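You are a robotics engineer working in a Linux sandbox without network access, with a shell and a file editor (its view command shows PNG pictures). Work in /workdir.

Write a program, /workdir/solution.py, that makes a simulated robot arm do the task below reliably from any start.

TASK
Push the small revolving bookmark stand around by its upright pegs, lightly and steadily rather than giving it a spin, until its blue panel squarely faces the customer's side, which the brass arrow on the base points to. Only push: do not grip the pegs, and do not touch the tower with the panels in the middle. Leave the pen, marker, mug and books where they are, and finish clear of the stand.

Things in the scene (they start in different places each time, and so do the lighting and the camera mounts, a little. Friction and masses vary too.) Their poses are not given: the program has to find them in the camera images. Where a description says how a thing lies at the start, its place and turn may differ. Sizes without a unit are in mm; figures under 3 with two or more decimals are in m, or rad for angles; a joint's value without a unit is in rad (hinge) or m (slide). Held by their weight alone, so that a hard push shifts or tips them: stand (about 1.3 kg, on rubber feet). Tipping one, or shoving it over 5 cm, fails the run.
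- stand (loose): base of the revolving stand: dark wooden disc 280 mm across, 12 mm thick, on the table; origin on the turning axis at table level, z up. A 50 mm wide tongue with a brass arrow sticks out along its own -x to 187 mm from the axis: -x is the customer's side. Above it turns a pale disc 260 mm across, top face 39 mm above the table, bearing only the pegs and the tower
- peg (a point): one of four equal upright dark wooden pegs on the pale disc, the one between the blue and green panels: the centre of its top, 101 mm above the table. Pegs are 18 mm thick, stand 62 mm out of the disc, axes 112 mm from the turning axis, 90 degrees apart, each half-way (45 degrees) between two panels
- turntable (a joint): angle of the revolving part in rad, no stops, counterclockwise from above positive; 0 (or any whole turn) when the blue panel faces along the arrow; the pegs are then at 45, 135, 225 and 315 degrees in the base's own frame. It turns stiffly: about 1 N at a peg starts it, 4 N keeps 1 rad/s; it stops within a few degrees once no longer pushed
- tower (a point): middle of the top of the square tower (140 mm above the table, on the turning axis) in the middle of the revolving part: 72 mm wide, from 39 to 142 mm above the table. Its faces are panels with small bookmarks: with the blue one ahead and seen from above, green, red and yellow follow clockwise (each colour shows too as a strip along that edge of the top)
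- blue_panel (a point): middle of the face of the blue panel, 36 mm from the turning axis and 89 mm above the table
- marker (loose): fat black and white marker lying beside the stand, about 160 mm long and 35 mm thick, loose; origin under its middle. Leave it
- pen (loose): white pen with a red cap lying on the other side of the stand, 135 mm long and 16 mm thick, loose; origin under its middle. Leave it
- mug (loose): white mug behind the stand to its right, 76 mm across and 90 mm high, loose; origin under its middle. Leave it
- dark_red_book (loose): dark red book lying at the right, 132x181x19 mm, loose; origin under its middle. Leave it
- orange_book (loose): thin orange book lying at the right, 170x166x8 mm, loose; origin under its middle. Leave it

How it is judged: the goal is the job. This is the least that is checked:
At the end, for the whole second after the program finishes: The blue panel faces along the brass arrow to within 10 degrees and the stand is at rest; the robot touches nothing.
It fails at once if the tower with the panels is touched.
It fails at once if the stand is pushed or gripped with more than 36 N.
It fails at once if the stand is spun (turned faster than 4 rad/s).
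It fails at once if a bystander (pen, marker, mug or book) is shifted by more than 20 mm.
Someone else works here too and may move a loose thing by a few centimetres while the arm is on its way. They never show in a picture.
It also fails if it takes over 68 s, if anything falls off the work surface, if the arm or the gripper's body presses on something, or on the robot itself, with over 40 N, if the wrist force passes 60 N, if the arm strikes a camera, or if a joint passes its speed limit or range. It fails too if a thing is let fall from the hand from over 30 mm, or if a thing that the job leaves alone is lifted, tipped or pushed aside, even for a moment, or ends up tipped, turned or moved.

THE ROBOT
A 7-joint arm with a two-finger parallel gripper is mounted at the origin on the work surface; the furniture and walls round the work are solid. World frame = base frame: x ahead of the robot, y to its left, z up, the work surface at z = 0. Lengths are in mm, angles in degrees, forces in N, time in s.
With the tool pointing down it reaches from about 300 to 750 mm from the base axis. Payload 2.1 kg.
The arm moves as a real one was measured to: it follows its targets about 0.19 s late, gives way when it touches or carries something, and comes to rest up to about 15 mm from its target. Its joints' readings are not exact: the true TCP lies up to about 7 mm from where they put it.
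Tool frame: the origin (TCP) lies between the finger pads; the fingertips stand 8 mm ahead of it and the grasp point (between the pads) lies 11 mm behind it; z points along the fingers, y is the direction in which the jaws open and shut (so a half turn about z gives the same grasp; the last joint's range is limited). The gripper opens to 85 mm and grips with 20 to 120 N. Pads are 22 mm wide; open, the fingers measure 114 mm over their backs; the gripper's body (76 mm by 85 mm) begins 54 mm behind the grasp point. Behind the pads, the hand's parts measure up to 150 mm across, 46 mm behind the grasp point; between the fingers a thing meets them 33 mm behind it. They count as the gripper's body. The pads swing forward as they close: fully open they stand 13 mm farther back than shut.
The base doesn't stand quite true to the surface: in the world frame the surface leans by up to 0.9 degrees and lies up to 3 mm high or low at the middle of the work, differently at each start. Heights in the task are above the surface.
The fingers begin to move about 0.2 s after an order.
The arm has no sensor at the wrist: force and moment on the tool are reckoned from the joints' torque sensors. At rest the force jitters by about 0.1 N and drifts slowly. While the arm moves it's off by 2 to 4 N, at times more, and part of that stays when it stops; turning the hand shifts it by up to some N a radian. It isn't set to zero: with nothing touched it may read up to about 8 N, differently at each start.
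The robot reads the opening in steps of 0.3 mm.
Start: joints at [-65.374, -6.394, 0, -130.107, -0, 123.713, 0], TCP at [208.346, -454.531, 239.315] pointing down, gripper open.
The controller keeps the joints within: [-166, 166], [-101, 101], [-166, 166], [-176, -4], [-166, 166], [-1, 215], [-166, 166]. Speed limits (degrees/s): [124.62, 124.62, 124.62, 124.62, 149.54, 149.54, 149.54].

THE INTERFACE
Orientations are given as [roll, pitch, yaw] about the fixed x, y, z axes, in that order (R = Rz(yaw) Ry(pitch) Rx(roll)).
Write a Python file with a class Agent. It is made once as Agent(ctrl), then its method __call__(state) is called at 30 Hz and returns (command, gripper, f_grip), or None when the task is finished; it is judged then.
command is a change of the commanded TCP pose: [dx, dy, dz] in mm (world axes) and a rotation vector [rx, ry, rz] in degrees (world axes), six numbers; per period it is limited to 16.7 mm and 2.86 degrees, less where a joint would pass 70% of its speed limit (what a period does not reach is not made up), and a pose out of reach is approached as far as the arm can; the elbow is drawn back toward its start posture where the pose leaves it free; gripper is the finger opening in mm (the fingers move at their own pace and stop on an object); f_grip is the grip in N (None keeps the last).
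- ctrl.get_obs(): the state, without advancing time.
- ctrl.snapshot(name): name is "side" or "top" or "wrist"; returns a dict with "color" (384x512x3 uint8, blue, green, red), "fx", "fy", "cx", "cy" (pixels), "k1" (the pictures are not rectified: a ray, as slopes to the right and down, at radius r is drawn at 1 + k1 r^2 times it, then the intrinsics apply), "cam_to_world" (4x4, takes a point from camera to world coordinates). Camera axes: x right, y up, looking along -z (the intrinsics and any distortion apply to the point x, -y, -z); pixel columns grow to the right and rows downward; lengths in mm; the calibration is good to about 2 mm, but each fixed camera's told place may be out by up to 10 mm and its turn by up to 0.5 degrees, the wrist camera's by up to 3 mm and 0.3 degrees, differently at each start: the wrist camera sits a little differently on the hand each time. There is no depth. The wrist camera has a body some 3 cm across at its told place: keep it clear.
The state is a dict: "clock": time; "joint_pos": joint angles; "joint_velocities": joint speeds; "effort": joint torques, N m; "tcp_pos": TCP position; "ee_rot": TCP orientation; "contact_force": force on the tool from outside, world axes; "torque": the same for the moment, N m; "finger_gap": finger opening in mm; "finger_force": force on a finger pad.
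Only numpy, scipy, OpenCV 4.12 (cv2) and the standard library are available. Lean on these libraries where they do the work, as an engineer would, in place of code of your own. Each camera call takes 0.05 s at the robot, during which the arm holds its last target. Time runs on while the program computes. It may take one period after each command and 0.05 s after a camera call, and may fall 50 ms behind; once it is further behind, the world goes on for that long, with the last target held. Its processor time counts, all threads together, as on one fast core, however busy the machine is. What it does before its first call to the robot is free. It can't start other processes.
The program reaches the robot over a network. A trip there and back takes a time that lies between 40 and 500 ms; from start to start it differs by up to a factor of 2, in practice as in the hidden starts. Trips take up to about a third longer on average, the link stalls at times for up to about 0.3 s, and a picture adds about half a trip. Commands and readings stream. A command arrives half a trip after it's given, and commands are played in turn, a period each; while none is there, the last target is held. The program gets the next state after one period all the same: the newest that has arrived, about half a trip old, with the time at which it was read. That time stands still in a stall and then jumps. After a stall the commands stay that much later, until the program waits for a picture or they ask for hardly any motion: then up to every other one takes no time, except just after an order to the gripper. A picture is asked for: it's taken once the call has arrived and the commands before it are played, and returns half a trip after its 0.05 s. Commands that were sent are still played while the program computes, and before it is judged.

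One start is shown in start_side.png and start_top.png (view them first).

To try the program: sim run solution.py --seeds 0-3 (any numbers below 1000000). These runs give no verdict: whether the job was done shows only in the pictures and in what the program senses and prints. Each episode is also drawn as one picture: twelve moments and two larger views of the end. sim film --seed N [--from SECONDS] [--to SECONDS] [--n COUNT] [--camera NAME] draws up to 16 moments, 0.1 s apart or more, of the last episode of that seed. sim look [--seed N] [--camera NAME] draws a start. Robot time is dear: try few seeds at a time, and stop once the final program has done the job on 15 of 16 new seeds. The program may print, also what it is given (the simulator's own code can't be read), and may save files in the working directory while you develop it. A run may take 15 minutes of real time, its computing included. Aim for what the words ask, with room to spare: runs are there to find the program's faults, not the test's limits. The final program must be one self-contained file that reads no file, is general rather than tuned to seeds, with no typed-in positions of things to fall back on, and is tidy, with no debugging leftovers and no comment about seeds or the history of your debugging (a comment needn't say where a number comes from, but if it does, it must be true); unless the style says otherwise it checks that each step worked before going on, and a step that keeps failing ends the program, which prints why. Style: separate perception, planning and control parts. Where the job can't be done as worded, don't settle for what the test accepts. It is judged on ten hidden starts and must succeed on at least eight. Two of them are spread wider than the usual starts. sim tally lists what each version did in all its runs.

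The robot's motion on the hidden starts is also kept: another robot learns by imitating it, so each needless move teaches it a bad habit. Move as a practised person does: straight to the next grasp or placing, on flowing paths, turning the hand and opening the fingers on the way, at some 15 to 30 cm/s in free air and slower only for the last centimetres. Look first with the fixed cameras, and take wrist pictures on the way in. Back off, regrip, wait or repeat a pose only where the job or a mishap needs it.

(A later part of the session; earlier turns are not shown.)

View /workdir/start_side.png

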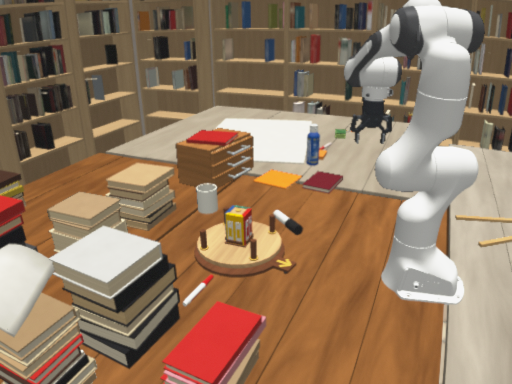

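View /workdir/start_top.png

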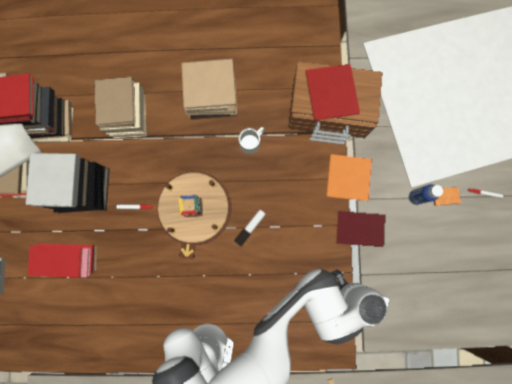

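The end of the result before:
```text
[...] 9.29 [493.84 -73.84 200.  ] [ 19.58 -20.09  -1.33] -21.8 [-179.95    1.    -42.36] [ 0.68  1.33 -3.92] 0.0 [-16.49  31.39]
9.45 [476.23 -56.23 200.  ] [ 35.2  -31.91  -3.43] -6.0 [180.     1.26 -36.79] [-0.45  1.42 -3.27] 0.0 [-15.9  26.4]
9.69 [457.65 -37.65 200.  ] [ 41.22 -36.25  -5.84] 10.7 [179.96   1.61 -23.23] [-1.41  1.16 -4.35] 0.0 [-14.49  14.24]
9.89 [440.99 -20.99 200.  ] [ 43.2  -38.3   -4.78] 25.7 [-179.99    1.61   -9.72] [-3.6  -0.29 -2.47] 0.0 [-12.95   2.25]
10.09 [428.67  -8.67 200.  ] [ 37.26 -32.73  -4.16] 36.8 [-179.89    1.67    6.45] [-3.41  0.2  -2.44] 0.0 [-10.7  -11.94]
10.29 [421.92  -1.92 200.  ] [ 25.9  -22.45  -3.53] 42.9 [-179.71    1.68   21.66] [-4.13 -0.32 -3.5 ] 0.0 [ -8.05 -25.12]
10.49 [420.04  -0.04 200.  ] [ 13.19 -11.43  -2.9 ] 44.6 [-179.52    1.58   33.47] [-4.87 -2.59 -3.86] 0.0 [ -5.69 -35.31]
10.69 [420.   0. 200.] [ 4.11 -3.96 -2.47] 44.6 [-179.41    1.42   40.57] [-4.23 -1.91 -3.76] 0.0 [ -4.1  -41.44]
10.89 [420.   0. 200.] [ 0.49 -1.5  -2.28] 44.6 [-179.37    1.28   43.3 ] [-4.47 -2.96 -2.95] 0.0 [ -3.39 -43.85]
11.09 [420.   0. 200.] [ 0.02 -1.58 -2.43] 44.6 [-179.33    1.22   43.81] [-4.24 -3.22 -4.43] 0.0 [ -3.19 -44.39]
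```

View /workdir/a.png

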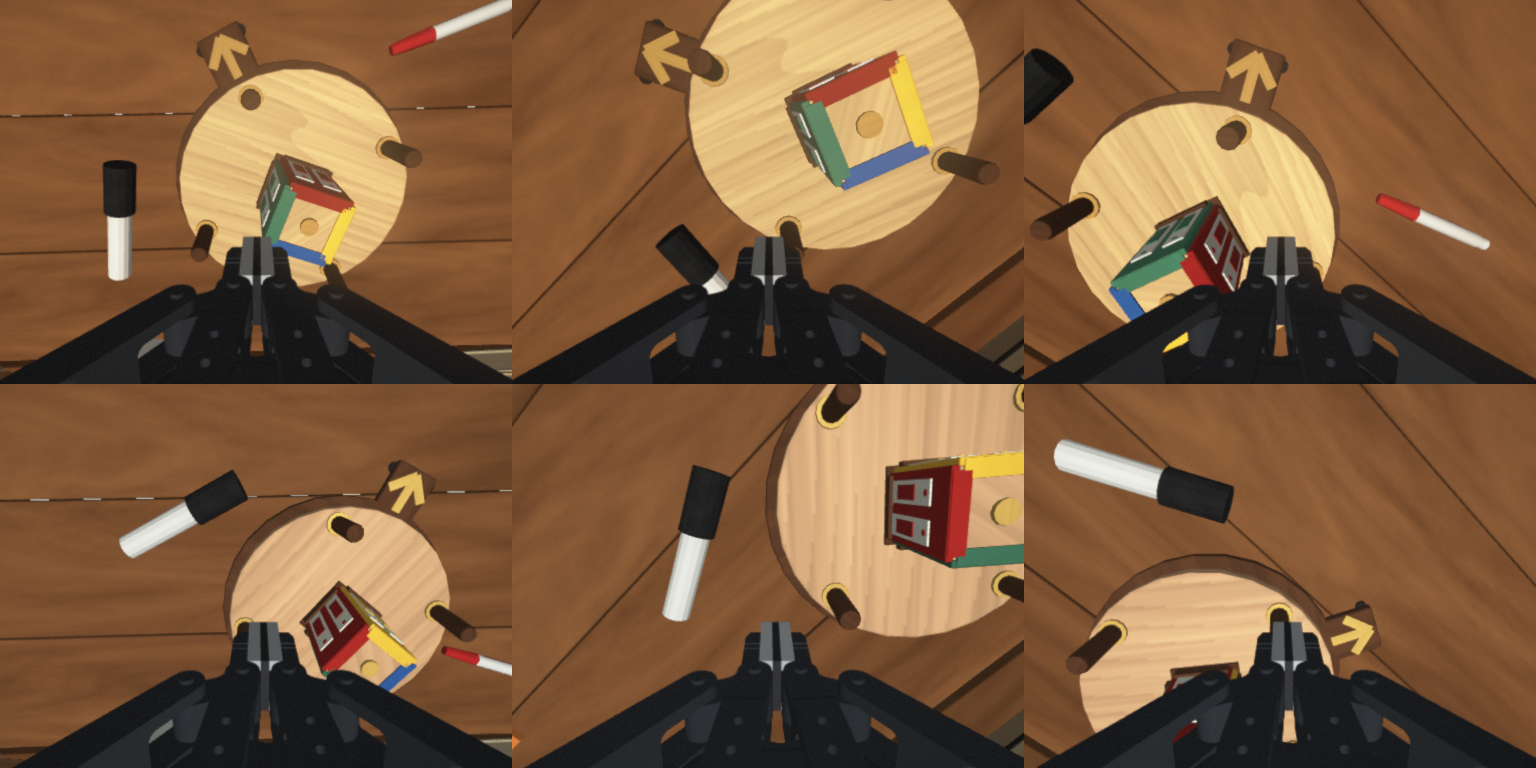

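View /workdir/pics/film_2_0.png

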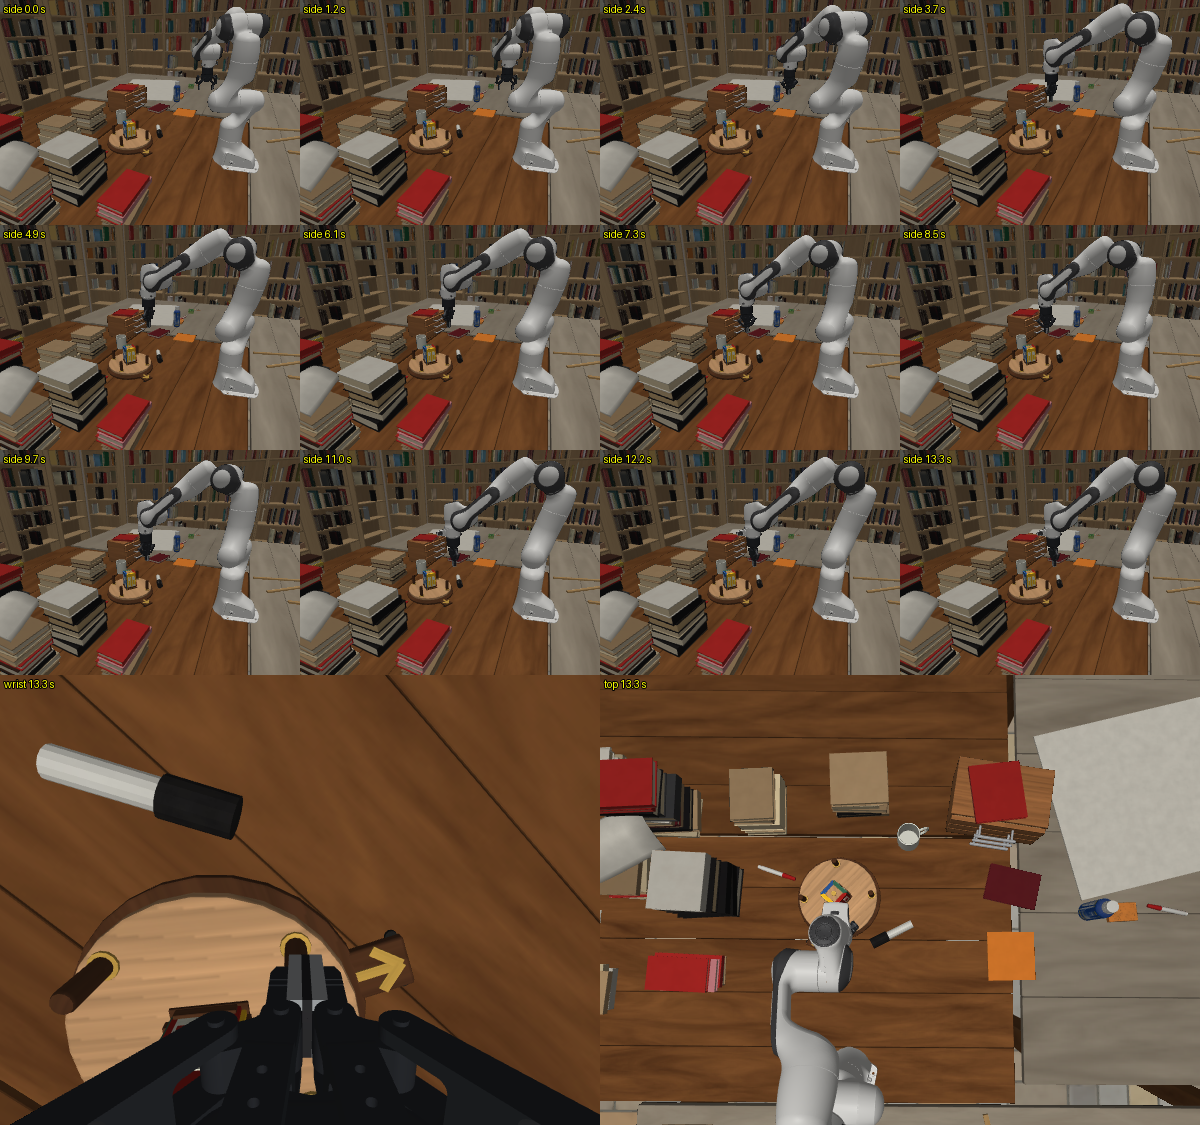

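```bash
cd /workdir; cat > dev/z.py <<'E'
import pickle,glob,cv2,numpy as np
from scipy.optimize import least_squares
def proj(p,P):
    T=np.linalg.inv(p['cam_to_world']); c=P@T[:3,:3].T+T[:3,3]
    x=c[...,0]/-c[...,2]; y=c[...,1]/c[...,2]; k=1+p['k1']*(x*x+y*y)
    return np.stack([p['fx']*x*k+p['cx'],p['fy']*y*k+p['cy']],-1)
def rect(p,c,z,h=200,s=0.8):
    g=np.arange(-h,h,s); X,Y=np.meshgrid(g,-g)
    uv=proj(p,np.stack([X+c[0],Y+c[1],0*X+z],-1)).astype('f4')
    return cv2.remap(p['color'],uv[...,0],uv[...,1],cv2.INTER_CUBIC)
rows=[]
for f,c in zip(sorted(glob.glob('data/probe*')),[(530,-10),(540,60)]):
    log,pics=pickle.load(open(f,'rb'))
    rows.append(np.hstack([rect(pics[i][1],c,39) for i in (0,1,4)]))
cv2.imwrite('a.png',np.vstack(rows))
E
python3 dev/z.py
```

View /workdir/a.png

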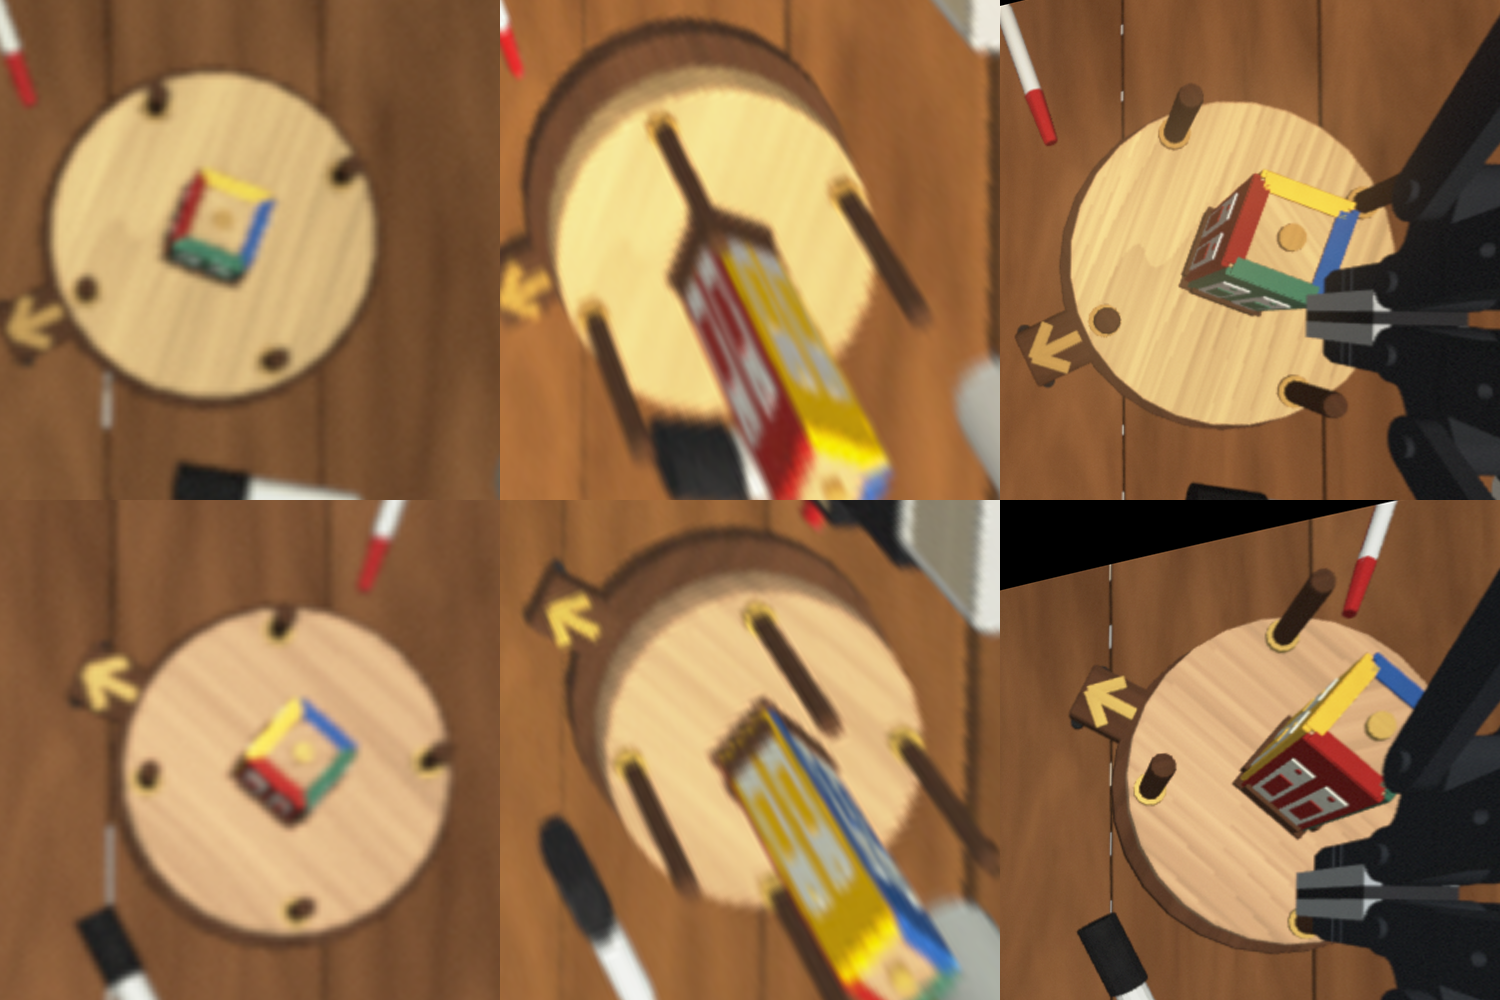

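```bash
cd /workdir; cat > dev/per0.py <<'E'
import cv2, numpy as np
from scipy.optimize import least_squares
DISC_R, DISC_Z = 130.0, 39.0
def polar(radius, angle, z=0.0):
    radius, angle, z = np.broadcast_arrays(radius, angle, z)
    return np.stack([radius*np.cos(angle), radius*np.sin(angle), z], -1)
class View:
    def __init__(self, shot):
        self.shot=shot
        self.pose=np.asarray(shot['cam_to_world'],float); self.eye=self.pose[:3,3]
        self.colour=cv2.GaussianBlur(shot['color'].astype(np.float32),(0,0),0.7)
        b,g,r=cv2.split(self.colour)
        self.light=np.log(g+20)
        self.wood=cv2.erode(((r-b)>0.15*(r+15)).astype(np.uint8),np.ones((3,3),np.uint8))
    def project(self,P):
        c=(P-self.eye)@self.pose[:3,:3]; d=np.maximum(-c[...,2:],1.0)
        s=c[...,:2]*[1,-1]/d; s=s*(1+self.shot['k1']*np.minimum((s*s).sum(-1,keepdims=True),1.0))
        return (s*[self.shot['fx'],self.shot['fy']]+[self.shot['cx'],self.shot['cy']]).astype(np.float32)
    def sample(self,im,P):
        uv=self.project(P).reshape(len(P),-1,2)
        return cv2.remap(im,uv,None,cv2.INTER_LINEAR).reshape(P.shape[:-1]+im.shape[2:])
    def to_plane(self,uv,z): pass
def fit(v,c,reach,free):
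    a=np.radians(np.arange(0,360,3.)); c=np.array(c,float)
    for re in reach:
        off=np.linspace(-re,re,81)
        P=c+polar(DISC_R+off,a[:,None],DISC_Z)
        L=v.sample(v.light,P); W=v.sample(v.wood,P)
        g=-np.gradient(L,axis=1)*W
        k=g.argmax(1); ok=(W.min(1)>0)&(k>0)&(k<80)&(g.max(1)>0.4*np.percentile(g.max(1),80))
        E=P[np.arange(len(a)),k][ok]; ray=E-v.eye
        def res(q):
            X=v.eye+ray*((q[2]+DISC_Z-v.eye[2])/ray[:,2:]); return np.r_[np.linalg.norm(X[:,:2]-q[:2],axis=1)-DISC_R,q[2]*(0.01 if free else 10)]
        r=least_squares(res,c,loss='cauchy',f_scale=1.0); c=r.x
    return c,ok.sum(),(abs(r.fun)<1.5).sum()
if __name__=='__main__':
    import pickle,glob
    np.set_printoptions(precision=1,suppress=True)
    rows=[]
    for f,c in zip(sorted(glob.glob('data/probe*')),[(505,0,0),(570,42,0)]):
        log,pics=pickle.load(open(f,'rb')); row=[]
        for i,(n,p,o) in enumerate(pics):
            if i==2: continue
            v=View(p)
            try: r=fit(v,c,(30,15,8,5),n=='wrist')
            except Exception as e: print(e); continue
            print(n,r)
            if i in(4,7):
              for z,h,s in((13,200,.8),(142,60,.24)) if i==4 else ((142,60,.24),):
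                g=np.arange(-h,h,s); X,Y=np.meshgrid(g,-g)
                im=v.sample(p['color'],r[0]+np.stack([X,Y,0*X+z],-1)); cv2.drawMarker(im,(250,250),(255,0,0))
                for rr in (140,150,160,170,180,187) if z<50 else (20,30,36): cv2.circle(im,(250,250),int(rr/s),(255,255,255),1)
                row.append(im)
        rows.append(np.hstack(row))
    cv2.imwrite('a.png',np.vstack(rows))
E
python3 dev/per0.py
```

View /workdir/a.png

```text
top (array([499.9,   2. ,   0. ]), np.int64(115), np.int64(103))
side (array([503.3, -10.1,  -0. ]), np.int64(75), np.int64(43))
wrist (array([515.7, -20.2,  -1.1]), np.int64(95), np.int64(94))
wrist (array([515.9, -20.2,  -1. ]), np.int64(96), np.int64(95))
side (array([503.3, -10. ,  -0. ]), np.int64(69), np.int64(39))
top (array([500.3,   2.1,   0. ]), np.int64(79), np.int64(65))
wrist (array([513. , -20. ,  -2.1]), np.int64(78), np.int64(78))
side (array([503.6, -10.3,  -0. ]), np.int64(73), np.int64(43))
wrist (array([517.6, -15. ,   2.2]), np.int64(79), np.int64(80))
side (array([504.1, -10.7,  -0. ]), np.int64(70), np.int64(47))
top (array([568.5,  42.5,   0. ]), np.int64(113), np.int64(80))
side (array([562.8,  41.7, -12.9]), np.int64(81), np.int64(47))
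wrist (array([571.2,  35.4,   2.4]), np.int64(72), np.int64(71))
wrist (array([571.4,  35.4,   2.4]), np.int64(73), np.int64(72))
side (array([562.5,  42.2, -12.3]), np.int64(76), np.int64(38))
top (array([570.2,  43.4,   0. ]), np.int64(57), np.int64(46))
wrist (array([569.6,  35.5,   4.5]), np.int64(56), np.int64(57))
side (array([562.6,  42. , -12.5]), np.int64(85), np.int64(49))
wrist (array([569.9,  40.2,   9.8]), np.int64(55), np.int64(56))
side (array([562.4,  42.7, -12.2]), np.int64(79), np.int64(45))
```

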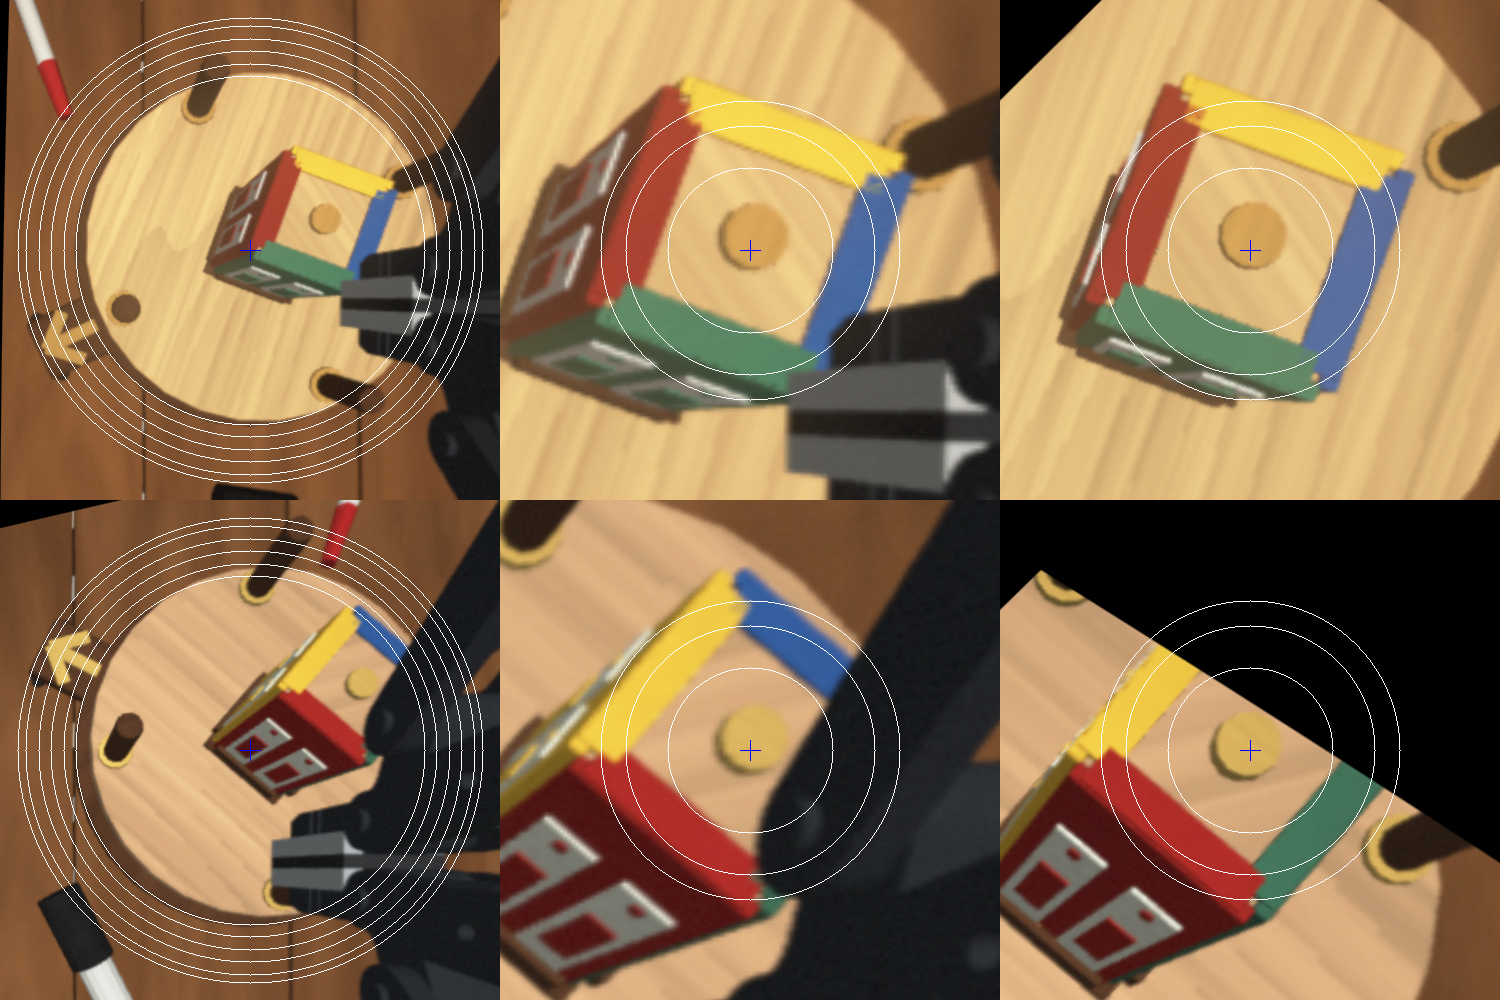

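```bash
cd /workdir; cat > solution.py <<'E'
"""Turn the revolving bookmark stand until its blue panel faces along the brass arrow.

The shut fingers come down behind one peg and push it round with the back of a finger.
The hand turns with the stand, so the finger stays flat on the peg and the hand's narrow
side stays towards the tower.

Lengths are in mm, times in s and angles in rad. A pose is [x, y, z, yaw], tool down.
"""
from collections import deque
from dataclasses import dataclass, replace

import cv2
import numpy as np
from scipy.ndimage import gaussian_filter1d
from scipy.optimize import least_squares

DEG = np.pi / 180
QUARTER = np.pi / 2
PERIOD = 1 / 30
REACH_MIN, REACH_MAX = 300.0, 750.0

# The stand, measured from its axis and from the table.
DISC_RADIUS, DISC_TOP = 130.0, 39.0
PEG_CIRCLE, PEG_RADIUS, PEG_FOOT, PEG_TOP = 112.0, 9.0, 42.0, 101.0
TOWER_HALF, TOWER_TOP = 36.0, 142.0
STRIP_DISTANCE = 28.0
ARROW_TOP = 13.0


def wrap(angle, period=2 * np.pi):
    """The equivalent angle nearest to zero."""
    return (angle + period / 2) % period - period / 2


def turned(angle, radial, tangential=0.0, height=0.0):
    """Points (radial, tangential, height) turned by angle about z; arguments broadcast."""
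    cos, sin = np.cos(angle), np.sin(angle)
    return np.stack(np.broadcast_arrays(
        radial * cos - tangential * sin, radial * sin + tangential * cos, height), -1)


@dataclass(frozen=True)
class Stand:
    """The stand in the world frame."""
    centre: np.ndarray   # on the axis, at table level
    arrow: float         # direction of the brass arrow
    blue: float          # direction the blue panel faces

    @property
    def error(self):
        """The shortest turn, counterclockwise positive, that finishes the job."""
        return wrap(self.arrow - self.blue)


# ======================================================================== perception

class View:
    """A picture that can be read at world points."""

    def __init__(self, shot):
        pose = np.asarray(shot["cam_to_world"], float)
        self.eye, self.axes = pose[:3, 3], pose[:3, :3]
        self.focal = np.array([shot["fx"], shot["fy"]])
        self.principal = np.array([shot["cx"], shot["cy"]])
        self.k1 = shot["k1"]
        self.hsv = cv2.cvtColor(shot["color"], cv2.COLOR_BGR2HSV)
        blue, green, red = cv2.split(cv2.GaussianBlur(shot["color"].astype(np.float32), (0, 0), 0.7))
        self.lightness = green
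        self.yellowness = np.maximum(green - blue, 0)
        # Wood and brass are warm in colour; the robot, pen, marker and mug are not.
        self.warm = cv2.erode((red - blue > 10).astype(np.uint8), np.ones((3, 3), np.uint8))

    def project(self, points):
        local = (points - self.eye) @ self.axes
        slope = local[..., :2] * [1, -1] / np.maximum(-local[..., 2:], 1.0)
        r2 = np.minimum((slope ** 2).sum(-1, keepdims=True), 1.5)
        return (slope * (1 + self.k1 * r2) * self.focal + self.principal).astype(np.float32)

    def sample(self, image, points):
        """The image's values at an array of points; zero outside the picture."""
        pixels = self.project(points).reshape(len(points), -1, 2)
        mode = cv2.INTER_NEAREST if image.dtype == np.uint8 else cv2.INTER_LINEAR
        return cv2.remap(image, pixels, None, mode).reshape(points.shape[:-1] + image.shape[2:])

    def pixel_size(self, point):
        return np.linalg.norm(point - self.eye) / self.focal[0]

    def warm_outside(self, centre, *cylinders):
        """The warm mask, less what the (radius, top) cylinders standing on the disc hide."""
        mask = self.warm.copy()
        angles = np.linspace(0, 2 * np.pi, 24)[:, None]
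        for radius, top in cylinders:
            rings = centre + turned(angles, radius, 0.0, np.array([DISC_TOP, top]))
            hull = cv2.convexHull(self.project(rings).reshape(-1, 2))
            cv2.fillConvexPoly(mask, np.rint(hull).astype(np.int32), 0)
        return mask


TOWER_BOUND = (TOWER_HALF * np.sqrt(2), TOWER_TOP)
DISC_BOUND = (DISC_RADIUS, DISC_TOP)


def search_disc(view, around, span):
    """Rough centre of the best pale circle of the disc's size within span of a point."""
    cell = 4.0

    def grid(half):
        steps = np.arange(-int(half / cell), int(half / cell) + 1) * cell
        return np.meshgrid(steps, steps)

    x, y = grid(span + DISC_RADIUS + 2 * cell)
    plane = around + turned(0.0, x, y, DISC_TOP)
    light = cv2.GaussianBlur(np.log(view.sample(view.lightness, plane) + 20), (0, 0), 1.0)
    slope = np.dstack(np.gradient(light)[::-1])
    slope /= np.maximum(np.linalg.norm(slope, axis=2, keepdims=True), 0.12)
    slope *= cv2.erode(view.sample(view.warm, plane), np.ones((3, 3), np.uint8))[..., None]

    u, v = grid(DISC_RADIUS + 2 * cell)
    radius = np.hypot(u, v)
    inward = -np.dstack([u, v]) / DISC_RADIUS * (abs(radius - DISC_RADIUS) < cell)[..., None]
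    score = cv2.matchTemplate(slope.astype(np.float32), inward.astype(np.float32), cv2.TM_CCORR)
    column, row = cv2.minMaxLoc(score)[3]
    row, column = row + len(u) // 2, column + len(u) // 2
    return around + [x[row, column], y[row, column], 0.0]


def rim_points(view, centre, band):
    """Where rays from the centre first drop from pale to dark, within band of the rim."""
    angles = np.arange(0, 360, 3)[:, None] * DEG
    rays = centre + turned(angles, DISC_RADIUS + np.linspace(-band, band, 49), 0.0, DISC_TOP)
    drop = -np.gradient(view.sample(view.lightness, rays), axis=1)
    drop = gaussian_filter1d(drop, 1.5, axis=1)
    clear = view.sample(view.warm_outside(centre, TOWER_BOUND), rays).all(axis=1)
    if not clear.any():
        return np.empty((0, 3))
    strongest = drop.max(axis=1, keepdims=True)
    floor = np.maximum(0.55 * strongest, 0.3 * np.percentile(strongest[clear], 75))
    peak = ((drop >= floor) & (drop >= np.roll(drop, 1, 1)) & (drop > np.roll(drop, -1, 1)))[:, 1:-1]
    keep = clear & peak.any(axis=1)
    return rays[keep, peak.argmax(axis=1)[keep] + 1]


def fit_disc(view, centre, height_weight):
    """Refine the centre on the disc's rim; None if too little of the rim agrees.

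    The rim's apparent size gives the height; height_weight holds it to its given value.
    """
    pixel = view.pixel_size(centre)
    height = centre[2]
    for band in (10 + pixel, 4 + 2 * pixel):
        sights = rim_points(view, centre, band) - view.eye
        if len(sights) < 18:
            return None

        def misfit(c):
            hits = view.eye + sights * (c[2] + DISC_TOP - view.eye[2]) / sights[:, 2:]
            radial = np.linalg.norm(hits[:, :2] - c[:2], axis=1) - DISC_RADIUS
            return np.append(radial, np.full(16, height_weight * (c[2] - height) / 4))

        fit = least_squares(misfit, centre, loss="soft_l1", f_scale=0.5 * pixel, xtol=1e-5)
        centre = fit.x
    agree = abs(fit.fun[:len(sights)]) < 1 + 0.6 * pixel
    return centre if agree.sum() >= 18 and agree.mean() > 0.55 else None


def best_angle(view, image, mask, angles, bright, dark, least):
    """The angle whose pairs of bright and dark points show the most contrast, or None.

    The angles are evenly spaced over one period of the pattern.
    """
    high, low = view.sample(image, bright), view.sample(image, dark)
    seen = view.sample(mask, bright) * view.sample(mask, dark)
    score = (seen * (high - low) / (high + low + 20)).reshape(len(angles), -1).mean(axis=1)
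    best = score.argmax()
    if score[best] < least:
        return None
    offsets = np.arange(-10, 11)
    weights = np.maximum(score.take(best + offsets, mode="wrap") - 0.7 * score[best], 0)
    return angles[best] + np.average(offsets, weights=weights) * (angles[1] - angles[0])


def measure_pegs(view, centre):
    """Direction of one of the pegs, from their dark outlines; None if none is seen."""
    angles = np.arange(0, 90, 0.5) * DEG
    feet = centre + turned(angles[:, None, None] + QUARTER * np.arange(4)[:, None], PEG_CIRCLE)
    to_eye = np.arctan2(view.eye[1] - feet[..., 1], view.eye[0] - feet[..., 0])
    # The outline: the near half of the foot, both flanks and the far half of the top.
    arc, flank = np.linspace(-60, 60, 5) * DEG, np.linspace(PEG_FOOT, PEG_TOP, 4)
    bearing = np.concatenate([arc, np.full(4, QUARTER), np.full(4, -QUARTER), arc + np.pi])
    height = np.concatenate([np.full(5, PEG_FOOT), flank, flank, np.full(5, PEG_TOP)])
    margin = 1 + view.pixel_size(centre)
    outside, inside = (feet + turned(to_eye + bearing, PEG_RADIUS + side * margin, 0.0, height)
                       for side in (1, -1))
    mask = view.warm_outside(centre, TOWER_BOUND)
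    return best_angle(view, view.lightness, mask, angles, outside, inside, least=0.04)


def measure_arrow(view, centre):
    """Direction of the brass arrow; None if it is not seen."""
    # Rows of (radial, tangential) on the brass, and (radial, tangential) on the wood beside it.
    half = np.array([[144, 1, 144, 12], [149, 1, 149, 12], [154, 1, 152, 11],
                     [174, 5, 182, 15], [168, 11, 177, 19], [162, 16, 171, 23]], float)
    pairs = np.vstack([half, half * [1, -1, 1, -1]]).T
    angles = np.arange(0, 360, 0.5) * DEG
    brass, wood = (centre + turned(angles[:, None], *part, ARROW_TOP) for part in (pairs[:2], pairs[2:]))
    mask = view.warm_outside(centre, TOWER_BOUND, DISC_BOUND)
    return best_angle(view, view.yellowness, mask, angles, brass, wood, least=0.17)


def identify_blue(view, centre, peg):
    """Direction of the blue panel, from the colours of the tower's sides; None if unclear."""
    sides = peg + QUARTER / 2 - QUARTER * np.arange(4)   # clockwise
    across = np.linspace(-18, 18, 7)
    up, along = (a.ravel() for a in np.meshgrid(np.linspace(60, 132, 5), [-28.0, 0.0, 28.0]))
    votes = np.zeros(4)
    for index, side in enumerate(sides):
        points = turned(side, STRIP_DISTANCE, across, TOWER_TOP)
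        sight = view.eye - centre - turned(side, TOWER_HALF, 0.0, TOWER_TOP)
        if sight @ turned(side, 1.0) > 0.3 * np.linalg.norm(sight):
            points = np.vstack([points, turned(side, TOWER_HALF, along, up)])
        hue, saturation, value = view.sample(view.hsv, centre + points).T
        vivid = (saturation > 60) & (value > 45)
        colours = [(hue > 98) & (hue < 130),                        # blue
                   (hue > 45) & (hue < 92),                         # green
                   (hue < 7) | (hue > 170),                         # red
                   (hue > 21) & (hue < 35) & (saturation > 150)]    # yellow
        for place, colour in enumerate(colours):
            votes[(index - place) % 4] += (vivid & colour).sum()
    second, best = np.sort(votes)[-2:]
    return sides[votes.argmax()] if best >= 10 and best > 3 * second else None


@dataclass
class Sighting:
    """What pictures show of the stand; None stands for what they do not."""
    centre: np.ndarray = None
    peg: float = None
    arrow: float = None
    blue: float = None


def sight_stand(view, around, span, height_weight):
    centre = fit_disc(view, search_disc(view, around, span), height_weight)
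    peg = None if centre is None else measure_pegs(view, centre)
    if peg is None:
        return Sighting()
    return Sighting(centre, peg, measure_arrow(view, centre), identify_blue(view, centre, peg))


class Perception:
    """Takes pictures, no more than needed, and turns them into a Stand (None if it cannot)."""
    FIXED_HEIGHT, FREE_HEIGHT = 3.0, 0.15
    SHIFT_SPAN = 90.0

    def __init__(self, ctrl):
        self.ctrl = ctrl

    def survey(self):
        """Find the stand anywhere in reach with the fixed cameras."""
        seen = Sighting()
        for camera in ("top", "side"):
            self._add(seen, camera, np.zeros(3), REACH_MAX, self.FIXED_HEIGHT)
            if seen.arrow is not None and seen.blue is not None:
                return Stand(seen.centre, seen.arrow, seen.blue)
        return None

    def from_above(self, known, check_colours=False):
        """Measure the stand from the raised hand, allowing for its having been moved."""
        seen = Sighting()
        self._add(seen, "wrist", known.centre, self.SHIFT_SPAN, self.FREE_HEIGHT)
        if seen.centre is None:
            return None
        for camera in ("side", "top"):
            if seen.arrow is None or (check_colours and seen.blue is None):
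                self._add(seen, camera, seen.centre, self.SHIFT_SPAN / 2, self.FIXED_HEIGHT)
        return self._update(known, seen)

    def at_peg(self, expected):
        """Measure the stand while the finger rests against a peg."""
        seen = Sighting()
        self._add(seen, "wrist", expected.centre, self.SHIFT_SPAN / 2, self.FIXED_HEIGHT)
        return None if seen.centre is None else self._update(expected, seen)

    def _add(self, seen, camera, around, span, height_weight):
        """Fill the gaps in seen from a new picture."""
        new = sight_stand(View(self.ctrl.snapshot(camera)), around, span, height_weight)
        for name, value in vars(new).items():
            if getattr(seen, name) is None:
                setattr(seen, name, value)

    @staticmethod
    def _update(known, seen):
        """The pegs fix the turn to within a quarter; colours, or else memory, pick which."""
        blue = known.blue if seen.blue is None else seen.blue
        blue += wrap(seen.peg + QUARTER / 2 - blue, QUARTER)
        return Stand(seen.centre, known.arrow if seen.arrow is None else seen.arrow, blue)


# ========================================================================== planning

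HOVER_HEIGHT, CLEAR_HEIGHT, PUSH_HEIGHT = 220.0, 180.0, 80.0   # of the TCP above the table
CONTACT_OFFSET = PEG_RADIUS + 13.0   # from the TCP to the axis of a peg on a finger's back
RUN_UP = 22 * DEG                    # how far behind contact the fingers come down
WRIST_RANGE = 148 * DEG              # hand's yaw either side of the arm's bearing
YAW_LEVER = 200.0                    # path length that a radian of yaw counts for
TRAVEL_SPEED, LOWER_SPEED, PUSH_SPEED, TOUCH_SPEED = 280.0, 170.0, 80.0, 45.0
YAW_RATE = 75 * DEG
ACCELERATION, PUSH_BRAKING = 500.0, 90.0


@dataclass(frozen=True)
class Push:
    """One peg's sweep, as directions from the axis; the hand's yaw is direction - pi."""
    centre: np.ndarray
    start: float
    end: float
    sense: int   # +1 counterclockwise

    def pose(self, angle, height=PUSH_HEIGHT):
        """The pose with a finger's back on a peg at angle, the wrist camera outermost."""
        point = self.centre + turned(angle, PEG_CIRCLE, -self.sense * CONTACT_OFFSET, height)
        return np.append(point, angle - np.pi)

    def behind(self, angle):
        return self.start - self.sense * angle

    def sweep(self, start):
        count = 2 + int(abs(self.end - start) / (2 * DEG))
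        return [self.pose(angle) for angle in np.linspace(start, self.end, count)]

    @property
    def hover(self):
        return self.pose(self.behind(RUN_UP), HOVER_HEIGHT)

    def feasible(self):
        x, y, _, yaw = np.transpose(self.sweep(self.behind(RUN_UP)))
        reach = np.hypot(x, y)
        return (REACH_MIN < reach.min() and reach.max() < REACH_MAX
                and abs(yaw - np.arctan2(y, x)).max() < WRIST_RANGE)


def path_length(steps):
    return np.linalg.norm(steps * [1, 1, 1, YAW_LEVER], axis=-1)


def choose_push(stand, pose):
    """The quickest feasible push from a pose, over all pegs and both senses; or None."""
    def duration(push):
        arrow_hidden = abs(wrap(push.behind(RUN_UP) - stand.arrow)) > 80 * DEG
        return (path_length(push.hover - pose) / TRAVEL_SPEED + 0.5 * arrow_hidden
                + abs(push.end - push.start) * PEG_CIRCLE / PUSH_SPEED)

    starts = (stand.blue + QUARTER / 2 + QUARTER * np.arange(4)) % (2 * np.pi)
    turns = (stand.error, stand.error - np.copysign(2 * np.pi, stand.error))
    pushes = [Push(stand.centre, start, start + turn, int(np.sign(turn)))
              for start in starts for turn in turns]
    return min(filter(Push.feasible, pushes), key=duration, default=None)


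def adapt_push(push, stand):
    """The same push fitted to a new measurement; None if that no longer serves."""
    start = push.start + wrap(stand.blue + QUARTER / 2 - push.start, QUARTER)
    turn = push.end - push.start
    turn += wrap(stand.error - turn)
    return replace(push, centre=stand.centre, start=start, end=start + turn)


def trajectory(waypoints, speeds, rounding, braking=ACCELERATION):
    """Poses, one per period, through waypoints with rounded corners, from rest to rest.

    speeds holds the TCP's top speed on each leg.
    """
    waypoints = np.asarray(waypoints)
    marks = np.append(0, np.cumsum(path_length(np.diff(waypoints, axis=0)) + 1e-6))
    along = np.linspace(0, marks[-1], 3 + int(marks[-1]))
    path = np.column_stack([np.interp(along, marks, column) for column in waypoints.T])
    pad = int(4 * rounding) + 1
    padded = np.pad(path, ((pad, pad), (0, 0)), mode="reflect", reflect_type="odd")
    path = gaussian_filter1d(padded, rounding, axis=0)[pad:-pad]

    steps = np.diff(path, axis=0)
    length = path_length(steps)
    top_speed = np.asarray(speeds)[np.searchsorted(marks, along[1:]).clip(1, len(speeds)) - 1]
    least_time = np.maximum(np.linalg.norm(steps[:, :3], axis=1) / top_speed, abs(steps[:, 3]) / YAW_RATE)
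    distance = np.append(0, np.cumsum(length))
    squared = np.concatenate([[0], (length / least_time)[1:] ** 2, [0]])
    squared = np.minimum(squared, 2 * braking * (distance[-1] - distance))
    ramp = 2 * ACCELERATION * distance
    squared = np.minimum.accumulate(squared - ramp) + ramp
    squared = np.minimum.accumulate((squared + ramp)[::-1])[::-1] - ramp
    speed = np.sqrt(np.maximum(squared, 1e-9))
    times = np.append(0, np.cumsum(2 * length / (speed[:-1] + speed[1:])))
    ticks = np.arange(1, times[-1] / PERIOD + 1) * PERIOD
    return np.column_stack([np.interp(ticks, times, column) for column in path.T])


def plan_travel(pose, push):
    return trajectory([pose, push.hover], [TRAVEL_SPEED], rounding=1)


def plan_push(pose, push):
    """Down behind the peg, on to it and round, in one movement."""
    way_in = [pose, push.pose(push.behind(RUN_UP), CLEAR_HEIGHT),
              push.pose(push.behind(0.8 * RUN_UP), PUSH_HEIGHT + 25)]
    sweep = push.sweep(push.behind(0.45 * RUN_UP))
    touching = [abs(p[3] + np.pi - push.start) < 6 * DEG for p in sweep[1:]]
    speeds = [LOWER_SPEED, LOWER_SPEED, PUSH_SPEED, *np.where(touching, TOUCH_SPEED, PUSH_SPEED)]
    return trajectory(way_in + sweep, speeds, rounding=12, braking=2 * PUSH_BRAKING)


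def plan_further(pose, push, angle):
    """Carry the pose on round the axis by an angle."""
    x, y, z = pose[:3] - push.centre
    angles = np.linspace(0, angle, 8)
    poses = np.column_stack([push.centre + turned(angles, x, y, z), pose[3] + angles])
    return trajectory(poses, np.full(7, TOUCH_SPEED), rounding=1, braking=2 * PUSH_BRAKING)


def plan_withdrawal(pose, push):
    """Ease off the peg and rise clear of the stand."""
    back = np.append(turned(pose[3], 0.0, push.sense * 14.0, 10.0), 0.0)
    raised = pose + back
    raised[2] = push.centre[2] + HOVER_HEIGHT + 10
    return trajectory([pose, pose + back, raised], [PUSH_SPEED, TRAVEL_SPEED], rounding=6)


# =========================================================================== control

class Arm:
    """Streams poses as commands, with the fingers shut. Its moves are generators."""
    GRIP_FORCE = 20.0
    LAG = 0.2
    TRIM_GAIN, TRIM_LIMIT = 1.2, 15.0
    FORCE_LIMIT, FORCE_MEMORY = 12.0, 2.0

    def __init__(self, state):
        self.state = state
        self.pose = np.append(state["tcp_pos"], state["ee_rot"][2] * DEG)   # as planned
        self.trim = np.zeros(3)   # added to the plan to cancel the arm's standing error

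    def move(self, poses):
        for pose in poses:
            yield self._command(pose, self.trim)

    def settle(self):
        yield from self.move([self.pose] * round(self.LAG / PERIOD))

    def track(self, poses):
        """Move while steering the measured TCP on to the path; False if something blocks it."""
        recent = deque([self.pose[:3]], maxlen=45)
        usual_force = np.array(self.state["contact_force"], float)
        clock = self.state["clock"]
        for pose in poses:
            trim = self.trim
            if self.state["clock"] > clock:
                clock = self.state["clock"]
                extra_force = self.state["contact_force"] - usual_force
                if np.linalg.norm(extra_force) > self.FORCE_LIMIT:
                    return False
                usual_force += extra_force * PERIOD / self.FORCE_MEMORY
                # The arm runs late, so its error is taken from the nearest recent target.
                error = min(np.array(recent) - self.state["tcp_pos"], key=np.linalg.norm)
                trim = np.clip(trim + self.TRIM_GAIN * PERIOD * error, -self.TRIM_LIMIT, self.TRIM_LIMIT)
            recent.append(pose[:3])
            yield self._command(pose, trim)
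        return True

    def _command(self, pose, trim):
        step = pose - self.pose
        command = np.array([*(step[:3] + trim - self.trim), 0.0, 0.0, step[3] / DEG])
        self.pose, self.trim = pose, trim
        return command, 0.0, self.GRIP_FORCE


# ============================================================================== task

class Agent:
    AIM, ACCEPT = 2.5 * DEG, 5 * DEG   # errors that end a push, and the job
    ATTEMPTS, NUDGES = 4, 2
    LAST_START = 48.0                  # a push begun later might not end in time

    def __init__(self, ctrl):
        self.perception = Perception(ctrl)
        self.arm = None
        self.steps = self.job()

    def __call__(self, state):
        self.arm = self.arm or Arm(state)
        self.arm.state = state
        return next(self.steps, None)

    def job(self):
        stand, trouble = None, "no time"
        for _ in range(self.ATTEMPTS):
            if self.arm.state["clock"] > self.LAST_START:
                break
            stand = stand or self.perception.survey()
            if stand is None:
                trouble = "the fixed cameras do not show the stand"
                continue
            if abs(stand.error) > self.ACCEPT:
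                stand, trouble = yield from self.attempt(stand)
            if stand is not None and abs(stand.error) <= self.ACCEPT:
                print(f"Done: the blue panel is {abs(stand.error) / DEG:.1f} degrees from the arrow.")
                return
        print(f"Giving up: {trouble}.")

    def attempt(self, stand):
        """One push. Returns the stand as last measured (None if lost) and what may be wrong."""
        arm = self.arm
        push = choose_push(stand, arm.pose)
        if push is None:
            return None, "no peg can be pushed within the arm's range"
        yield from arm.move(plan_travel(arm.pose, push))

        stand = self.perception.from_above(stand)
        if stand is None:
            return None, "the wrist camera does not show the stand"
        push = adapt_push(push, stand)

        free = yield from arm.track(plan_push(arm.pose, push))
        if free:
            stand = yield from self.finish(push, replace(stand, blue=stand.arrow))
        yield from arm.move(plan_withdrawal(arm.pose, push))
        stand = self.perception.from_above(stand, check_colours=True)
        return stand, "the blue panel does not face the arrow" if free else "the hand is blocked"

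    def finish(self, push, stand):
        """With the finger still on the peg, check the turn and push on if it fell short."""
        for _ in range(self.NUDGES):
            yield from self.arm.settle()
            stand = self.perception.at_peg(stand) or stand
            if not self.AIM < push.sense * stand.error < RUN_UP:
                break
            if not (yield from self.arm.track(plan_further(self.arm.pose, push, stand.error))):
                break
            stand = replace(stand, blue=stand.arrow)
        return stand
E
cat > dev/off.py <<'E'
import sys,pickle,glob,time,numpy as np
sys.path.insert(0,'.')
import solution as S
np.set_printoptions(precision=1,suppress=True)
d=lambda a:None if a is None else round(float(np.degrees(a))%360,1)
for f in sorted(glob.glob('data/probe*')):
    log,pics=pickle.load(open(f,'rb')); c=None
    for i,(n,p,o) in enumerate(pics):
        t=time.process_time()
        s=S.sight_stand(S.View(p),*((np.zeros(3),750) if i<2 else (c,90)),.15 if n=='wrist' else 3)
        if c is None: c=s.centre
        print(n,s.centre,d(s.peg),d(s.arrow),d(s.blue),round(time.process_time()-t,3))
E
python3 dev/off.py
```

```text
top [500.1   2.4  -0.8] 24.5 205.4 339.5 0.476
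side [504.9 -13.3  -1.3] 24.4 206.9 339.4 0.201
wrist None None None None 0.024
wrist [516.  -20.1  -2.1] 24.7 205.7 339.7 0.043
wrist [516.2 -20.   -2. ] 24.7 205.7 339.7 0.045
side [505.4 -14.3  -2. ] 24.4 207.0 339.4 0.047
top [498.8   3.   -1.2] 23.2 206.3 None 0.05
wrist [513.  -19.8  -2.7] 24.6 205.7 339.6 0.049
side [505.  -14.1  -1.7] 24.4 206.9 339.4 0.046
wrist [517.9 -14.9   1.5] 24.7 205.9 339.7 0.052
side [505.3 -13.9  -2. ] 24.5 207.1 339.5 0.047
top [568.7  42.8  -0.3] 3.6 151.5 48.6 0.404
side [556.8  51.6  -4.3] 3.8 152.4 48.8 0.21
wrist None None None None 0.025
wrist [571.7  35.7   1.2] 3.8 152.4 48.8 0.05
wrist [571.8  35.8   1.1] 3.7 152.4 48.7 0.048
side [557.8  50.2  -5.7] 3.8 152.6 48.8 0.049
top [568.7  42.8  -0.3] 3.4 None 48.4 0.046
wrist [570.1  35.5   3.4] 4.1 None 49.1 0.046
side [557.9  50.3  -5.9] 3.8 152.6 48.8 0.033
wrist [570.2  40.3   9.2] 4.5 153.3 None 0.036
side [556.7  52.2  -4.1] 3.8 152.5 48.8 0.036
```

```bash
cd /workdir; python3 - <<'E'
s=open('solution.py').read()
s=s.replace('''        seen = Sighting()
        for camera in ("top", "side"):
            self._add(seen, camera, np.zeros(3), REACH_MAX, self.FIXED_HEIGHT)
''','''        seen = Sighting()
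        mid_reach = np.array([(REACH_MIN + REACH_MAX) / 2, 0.0, 0.0])
        for camera in ("top", "side"):
            self._add(seen, camera, mid_reach, self.SURVEY_SPAN, self.FIXED_HEIGHT)
''').replace("    SHIFT_SPAN = 90.0\n","    SURVEY_SPAN, SHIFT_SPAN = 400.0, 90.0\n").replace("Find the stand anywhere in reach with","Find the stand in the work area ahead of the robot with")
s=s.replace('''        self.perception = Perception(ctrl)
''','''        cv2.setNumThreads(1)
        self.perception = Perception(ctrl)
''')
open('solution.py','w').write(s)
E
cat > dev/wrap.py <<'E'

import pickle as _pk, os as _os, time as _t
_Base=Agent; _sight=sight_stand; _L=dict(st=[],pics=[],push=[])
_d=lambda a:None if a is None else round(float(np.degrees(a))%360,1)
def sight_stand(view,around,span,hw):
    s=_sight(view,around,span,hw)
    _L['pics'][-1].update(around=around,span=span,hw=hw,s=dict(vars(s)))
    p=_L['pics'][-1]
    print(f"{p['t0']:.2f}-{p['t1']:.2f}",p['name'],None if s.centre is None else np.round(s.centre,1),'peg',_d(s.peg),'arrow',_d(s.arrow),'blue',_d(s.blue))
    return s
_pp=plan_push
def plan_push(pose,push):
    print('push',_d(push.start),'turn',round((push.end-push.start)/DEG,1)); _L['push'].append((len(_L['st']),dict(vars(push)))); return _pp(pose,push)
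class _C:
    def __init__(s,c): s.c=c
    def snapshot(s,n):
        t0=s.c.get_obs()['clock']; p=s.c.snapshot(n); o=s.c.get_obs()
        _L['pics'].append(dict(name=n,shot=p,t0=t0,t1=o['clock'],obs=o,i=len(_L['st']))); return p
class Agent(_Base):
    def __init__(s,ctrl):
        for v in _L.values(): v.clear()
        super().__init__(_C(ctrl))
    def __call__(s,st):
        r=super().__call__(st)
        _L['st'].append((st,s.arm.pose.copy(),s.arm.trim.copy()))
        if r is None:
            c=_L['pics'][0]['shot']['cam_to_world'][:3,3]
            f=f'/workdir/data/run_{int(_t.time())}_{c[0]:.0f}_{-c[1]:.0f}.pkl'; print(f)
            _pk.dump(_L,open(f,'wb'))
        return r
E
cat > dev/go.sh <<'E'
cd /workdir; cat solution.py dev/wrap.py > dev/logged.py; sim run dev/logged.py --seeds $1
E
sh dev/go.sh 0-2
```

```text
seed 0: ran (12.27 s, 0.08 s of it while the program computed)
  peaks (forces smoothed over 0.04 s; joint_speed as a share of its limit): {'wrist_N': 5.75, 'joint_speed': 0.33}
  printed:
    0.00-0.23 top [ 5.688e+02  4.300e+01 -3.000e-01] peg 3.6 arrow 151.6 blue 48.6
    3.07-3.39 wrist [572.8  36.6   6.3] peg 4.2 arrow 152.4 blue None
    push 184.2 turn 103.2
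    8.39-8.71 wrist [564.4  42.3   6.4] peg 16.4 arrow None blue None
    9.90-10.28 wrist [566.5  39.5   3.7] peg 16.3 arrow None blue None
    10.28-10.58 side None peg None arrow None blue None
    10.58-10.88 top [568.8  41.5   3.6] peg 15.6 arrow None blue None
    Done: the blue panel is 1.1 degrees from the arrow.
    /workdir/data/run_1799217109_397_174.pkl
seed 1: ran (37.62 s, 0.13 s of it while the program computed)
  peaks (forces smoothed over 0.04 s; joint_speed as a share of its limit): {'wrist_N': 6.52, 'joint_speed': 0.4}
  printed:
    0.00-0.18 top [500.1   2.5  -0.9] peg 24.4 arrow 205.4 blue 339.4
    2.57-2.84 wrist [516.5 -16.   -1.2] peg 24.3 arrow 205.7 blue None
    push 204.3 turn -133.6
    8.60-8.87 wrist [511.1 -14.3  -0.8] peg 68.6 arrow None blue None
    10.07-10.34 wrist [512.4 -17.1   0.8] peg 67.9 arrow 314.7 blue None
    10.34-10.60 side [504.8 -12.9  -0.7] peg 67.4 arrow 206.7 blue 202.4
    11.67-11.93 wrist [510.9 -16.7  -0.9] peg 68.2 arrow 299.3 blue None
    push 68.2 turn 96.1
    16.80-17.07 wrist [ 5.158e+02 -1.390e+01 -5.000e-01] peg 78.4 arrow 206.9 blue None
    18.27-18.54 wrist [517.2 -18.1   2. ] peg 78.4 arrow 206.1 blue None
    18.54-18.81 side [503.8 -10.5   0.9] peg 77.9 arrow 206.8 blue 302.9
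    19.87-20.14 wrist [517.4 -18.   -0.9] peg 78.3 arrow 205.9 blue None
    push 168.3 turn -97.4
    25.04-25.32 wrist [ 5.114e+02 -1.390e+01 -4.000e-01] peg 74.8 arrow None blue None
    26.02-26.28 wrist [513.1 -10.7   0. ] peg 69.7 arrow None blue None
    27.49-27.76 wrist [515.1 -10.6   0.6] peg 69.4 arrow 313.2 blue None
    27.76-28.02 side [508.1  -6.9  -1.1] peg 68.8 arrow 206.8 blue 203.8
    28.98-29.26 wrist [513.8 -10.3  -0.6] peg 69.4 arrow 303.0 blue None
    push 69.4 turn 98.6
    34.19-34.46 wrist [ 5.186e+02 -7.300e+00 -3.000e-01] peg 82.1 arrow 206.9 blue None
    35.67-35.92 wrist [520.1 -11.6   1.7] peg 81.9 arrow 206.1 blue None
    35.92-36.19 side [ 5.069e+02 -5.100e+00  2.000e-01] peg 81.4 arrow 206.8 blue 306.4
    Giving up: the blue panel does not face the arrow.
    /workdir/data/run_1799217142_411_169.pkl
seed 2: ran (12.46 s, 0.05 s of it while the program computed)
  peaks (forces smoothed over 0.04 s; joint_speed as a share of its limit): {'wrist_N': 4.89, 'joint_speed': 0.34}
  printed:
    0.00-0.18 top [ 4.647e+02 -1.382e+02 -4.000e-01] peg 46.0 arrow 156.5 blue 1.0
    2.53-2.81 wrist [ 464.  -150.2   -1. ] peg 46.2 arrow 156.8 blue None
    push 136.2 turn 155.6
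    9.11-9.38 wrist [ 454.7 -143.7   -1. ] peg 20.0 arrow None blue None
    10.57-10.83 wrist [ 454.5 -147.2   -4. ] peg 19.7 arrow None blue None
    10.83-11.09 side [ 461.1 -120.6   -4.6] peg 9.7 arrow 159.2 blue 144.7
    Done: the blue panel is 4.5 degrees from the arrow.
    /workdir/data/run_1799217109_377_196.pkl
seed 0 drawn, picture: /workdir/pics/film_5_0.png
seed 1 drawn, picture: /workdir/pics/film_5_1.png
seed 2 drawn, picture: /workdir/pics/film_5_2.png
3 run
```

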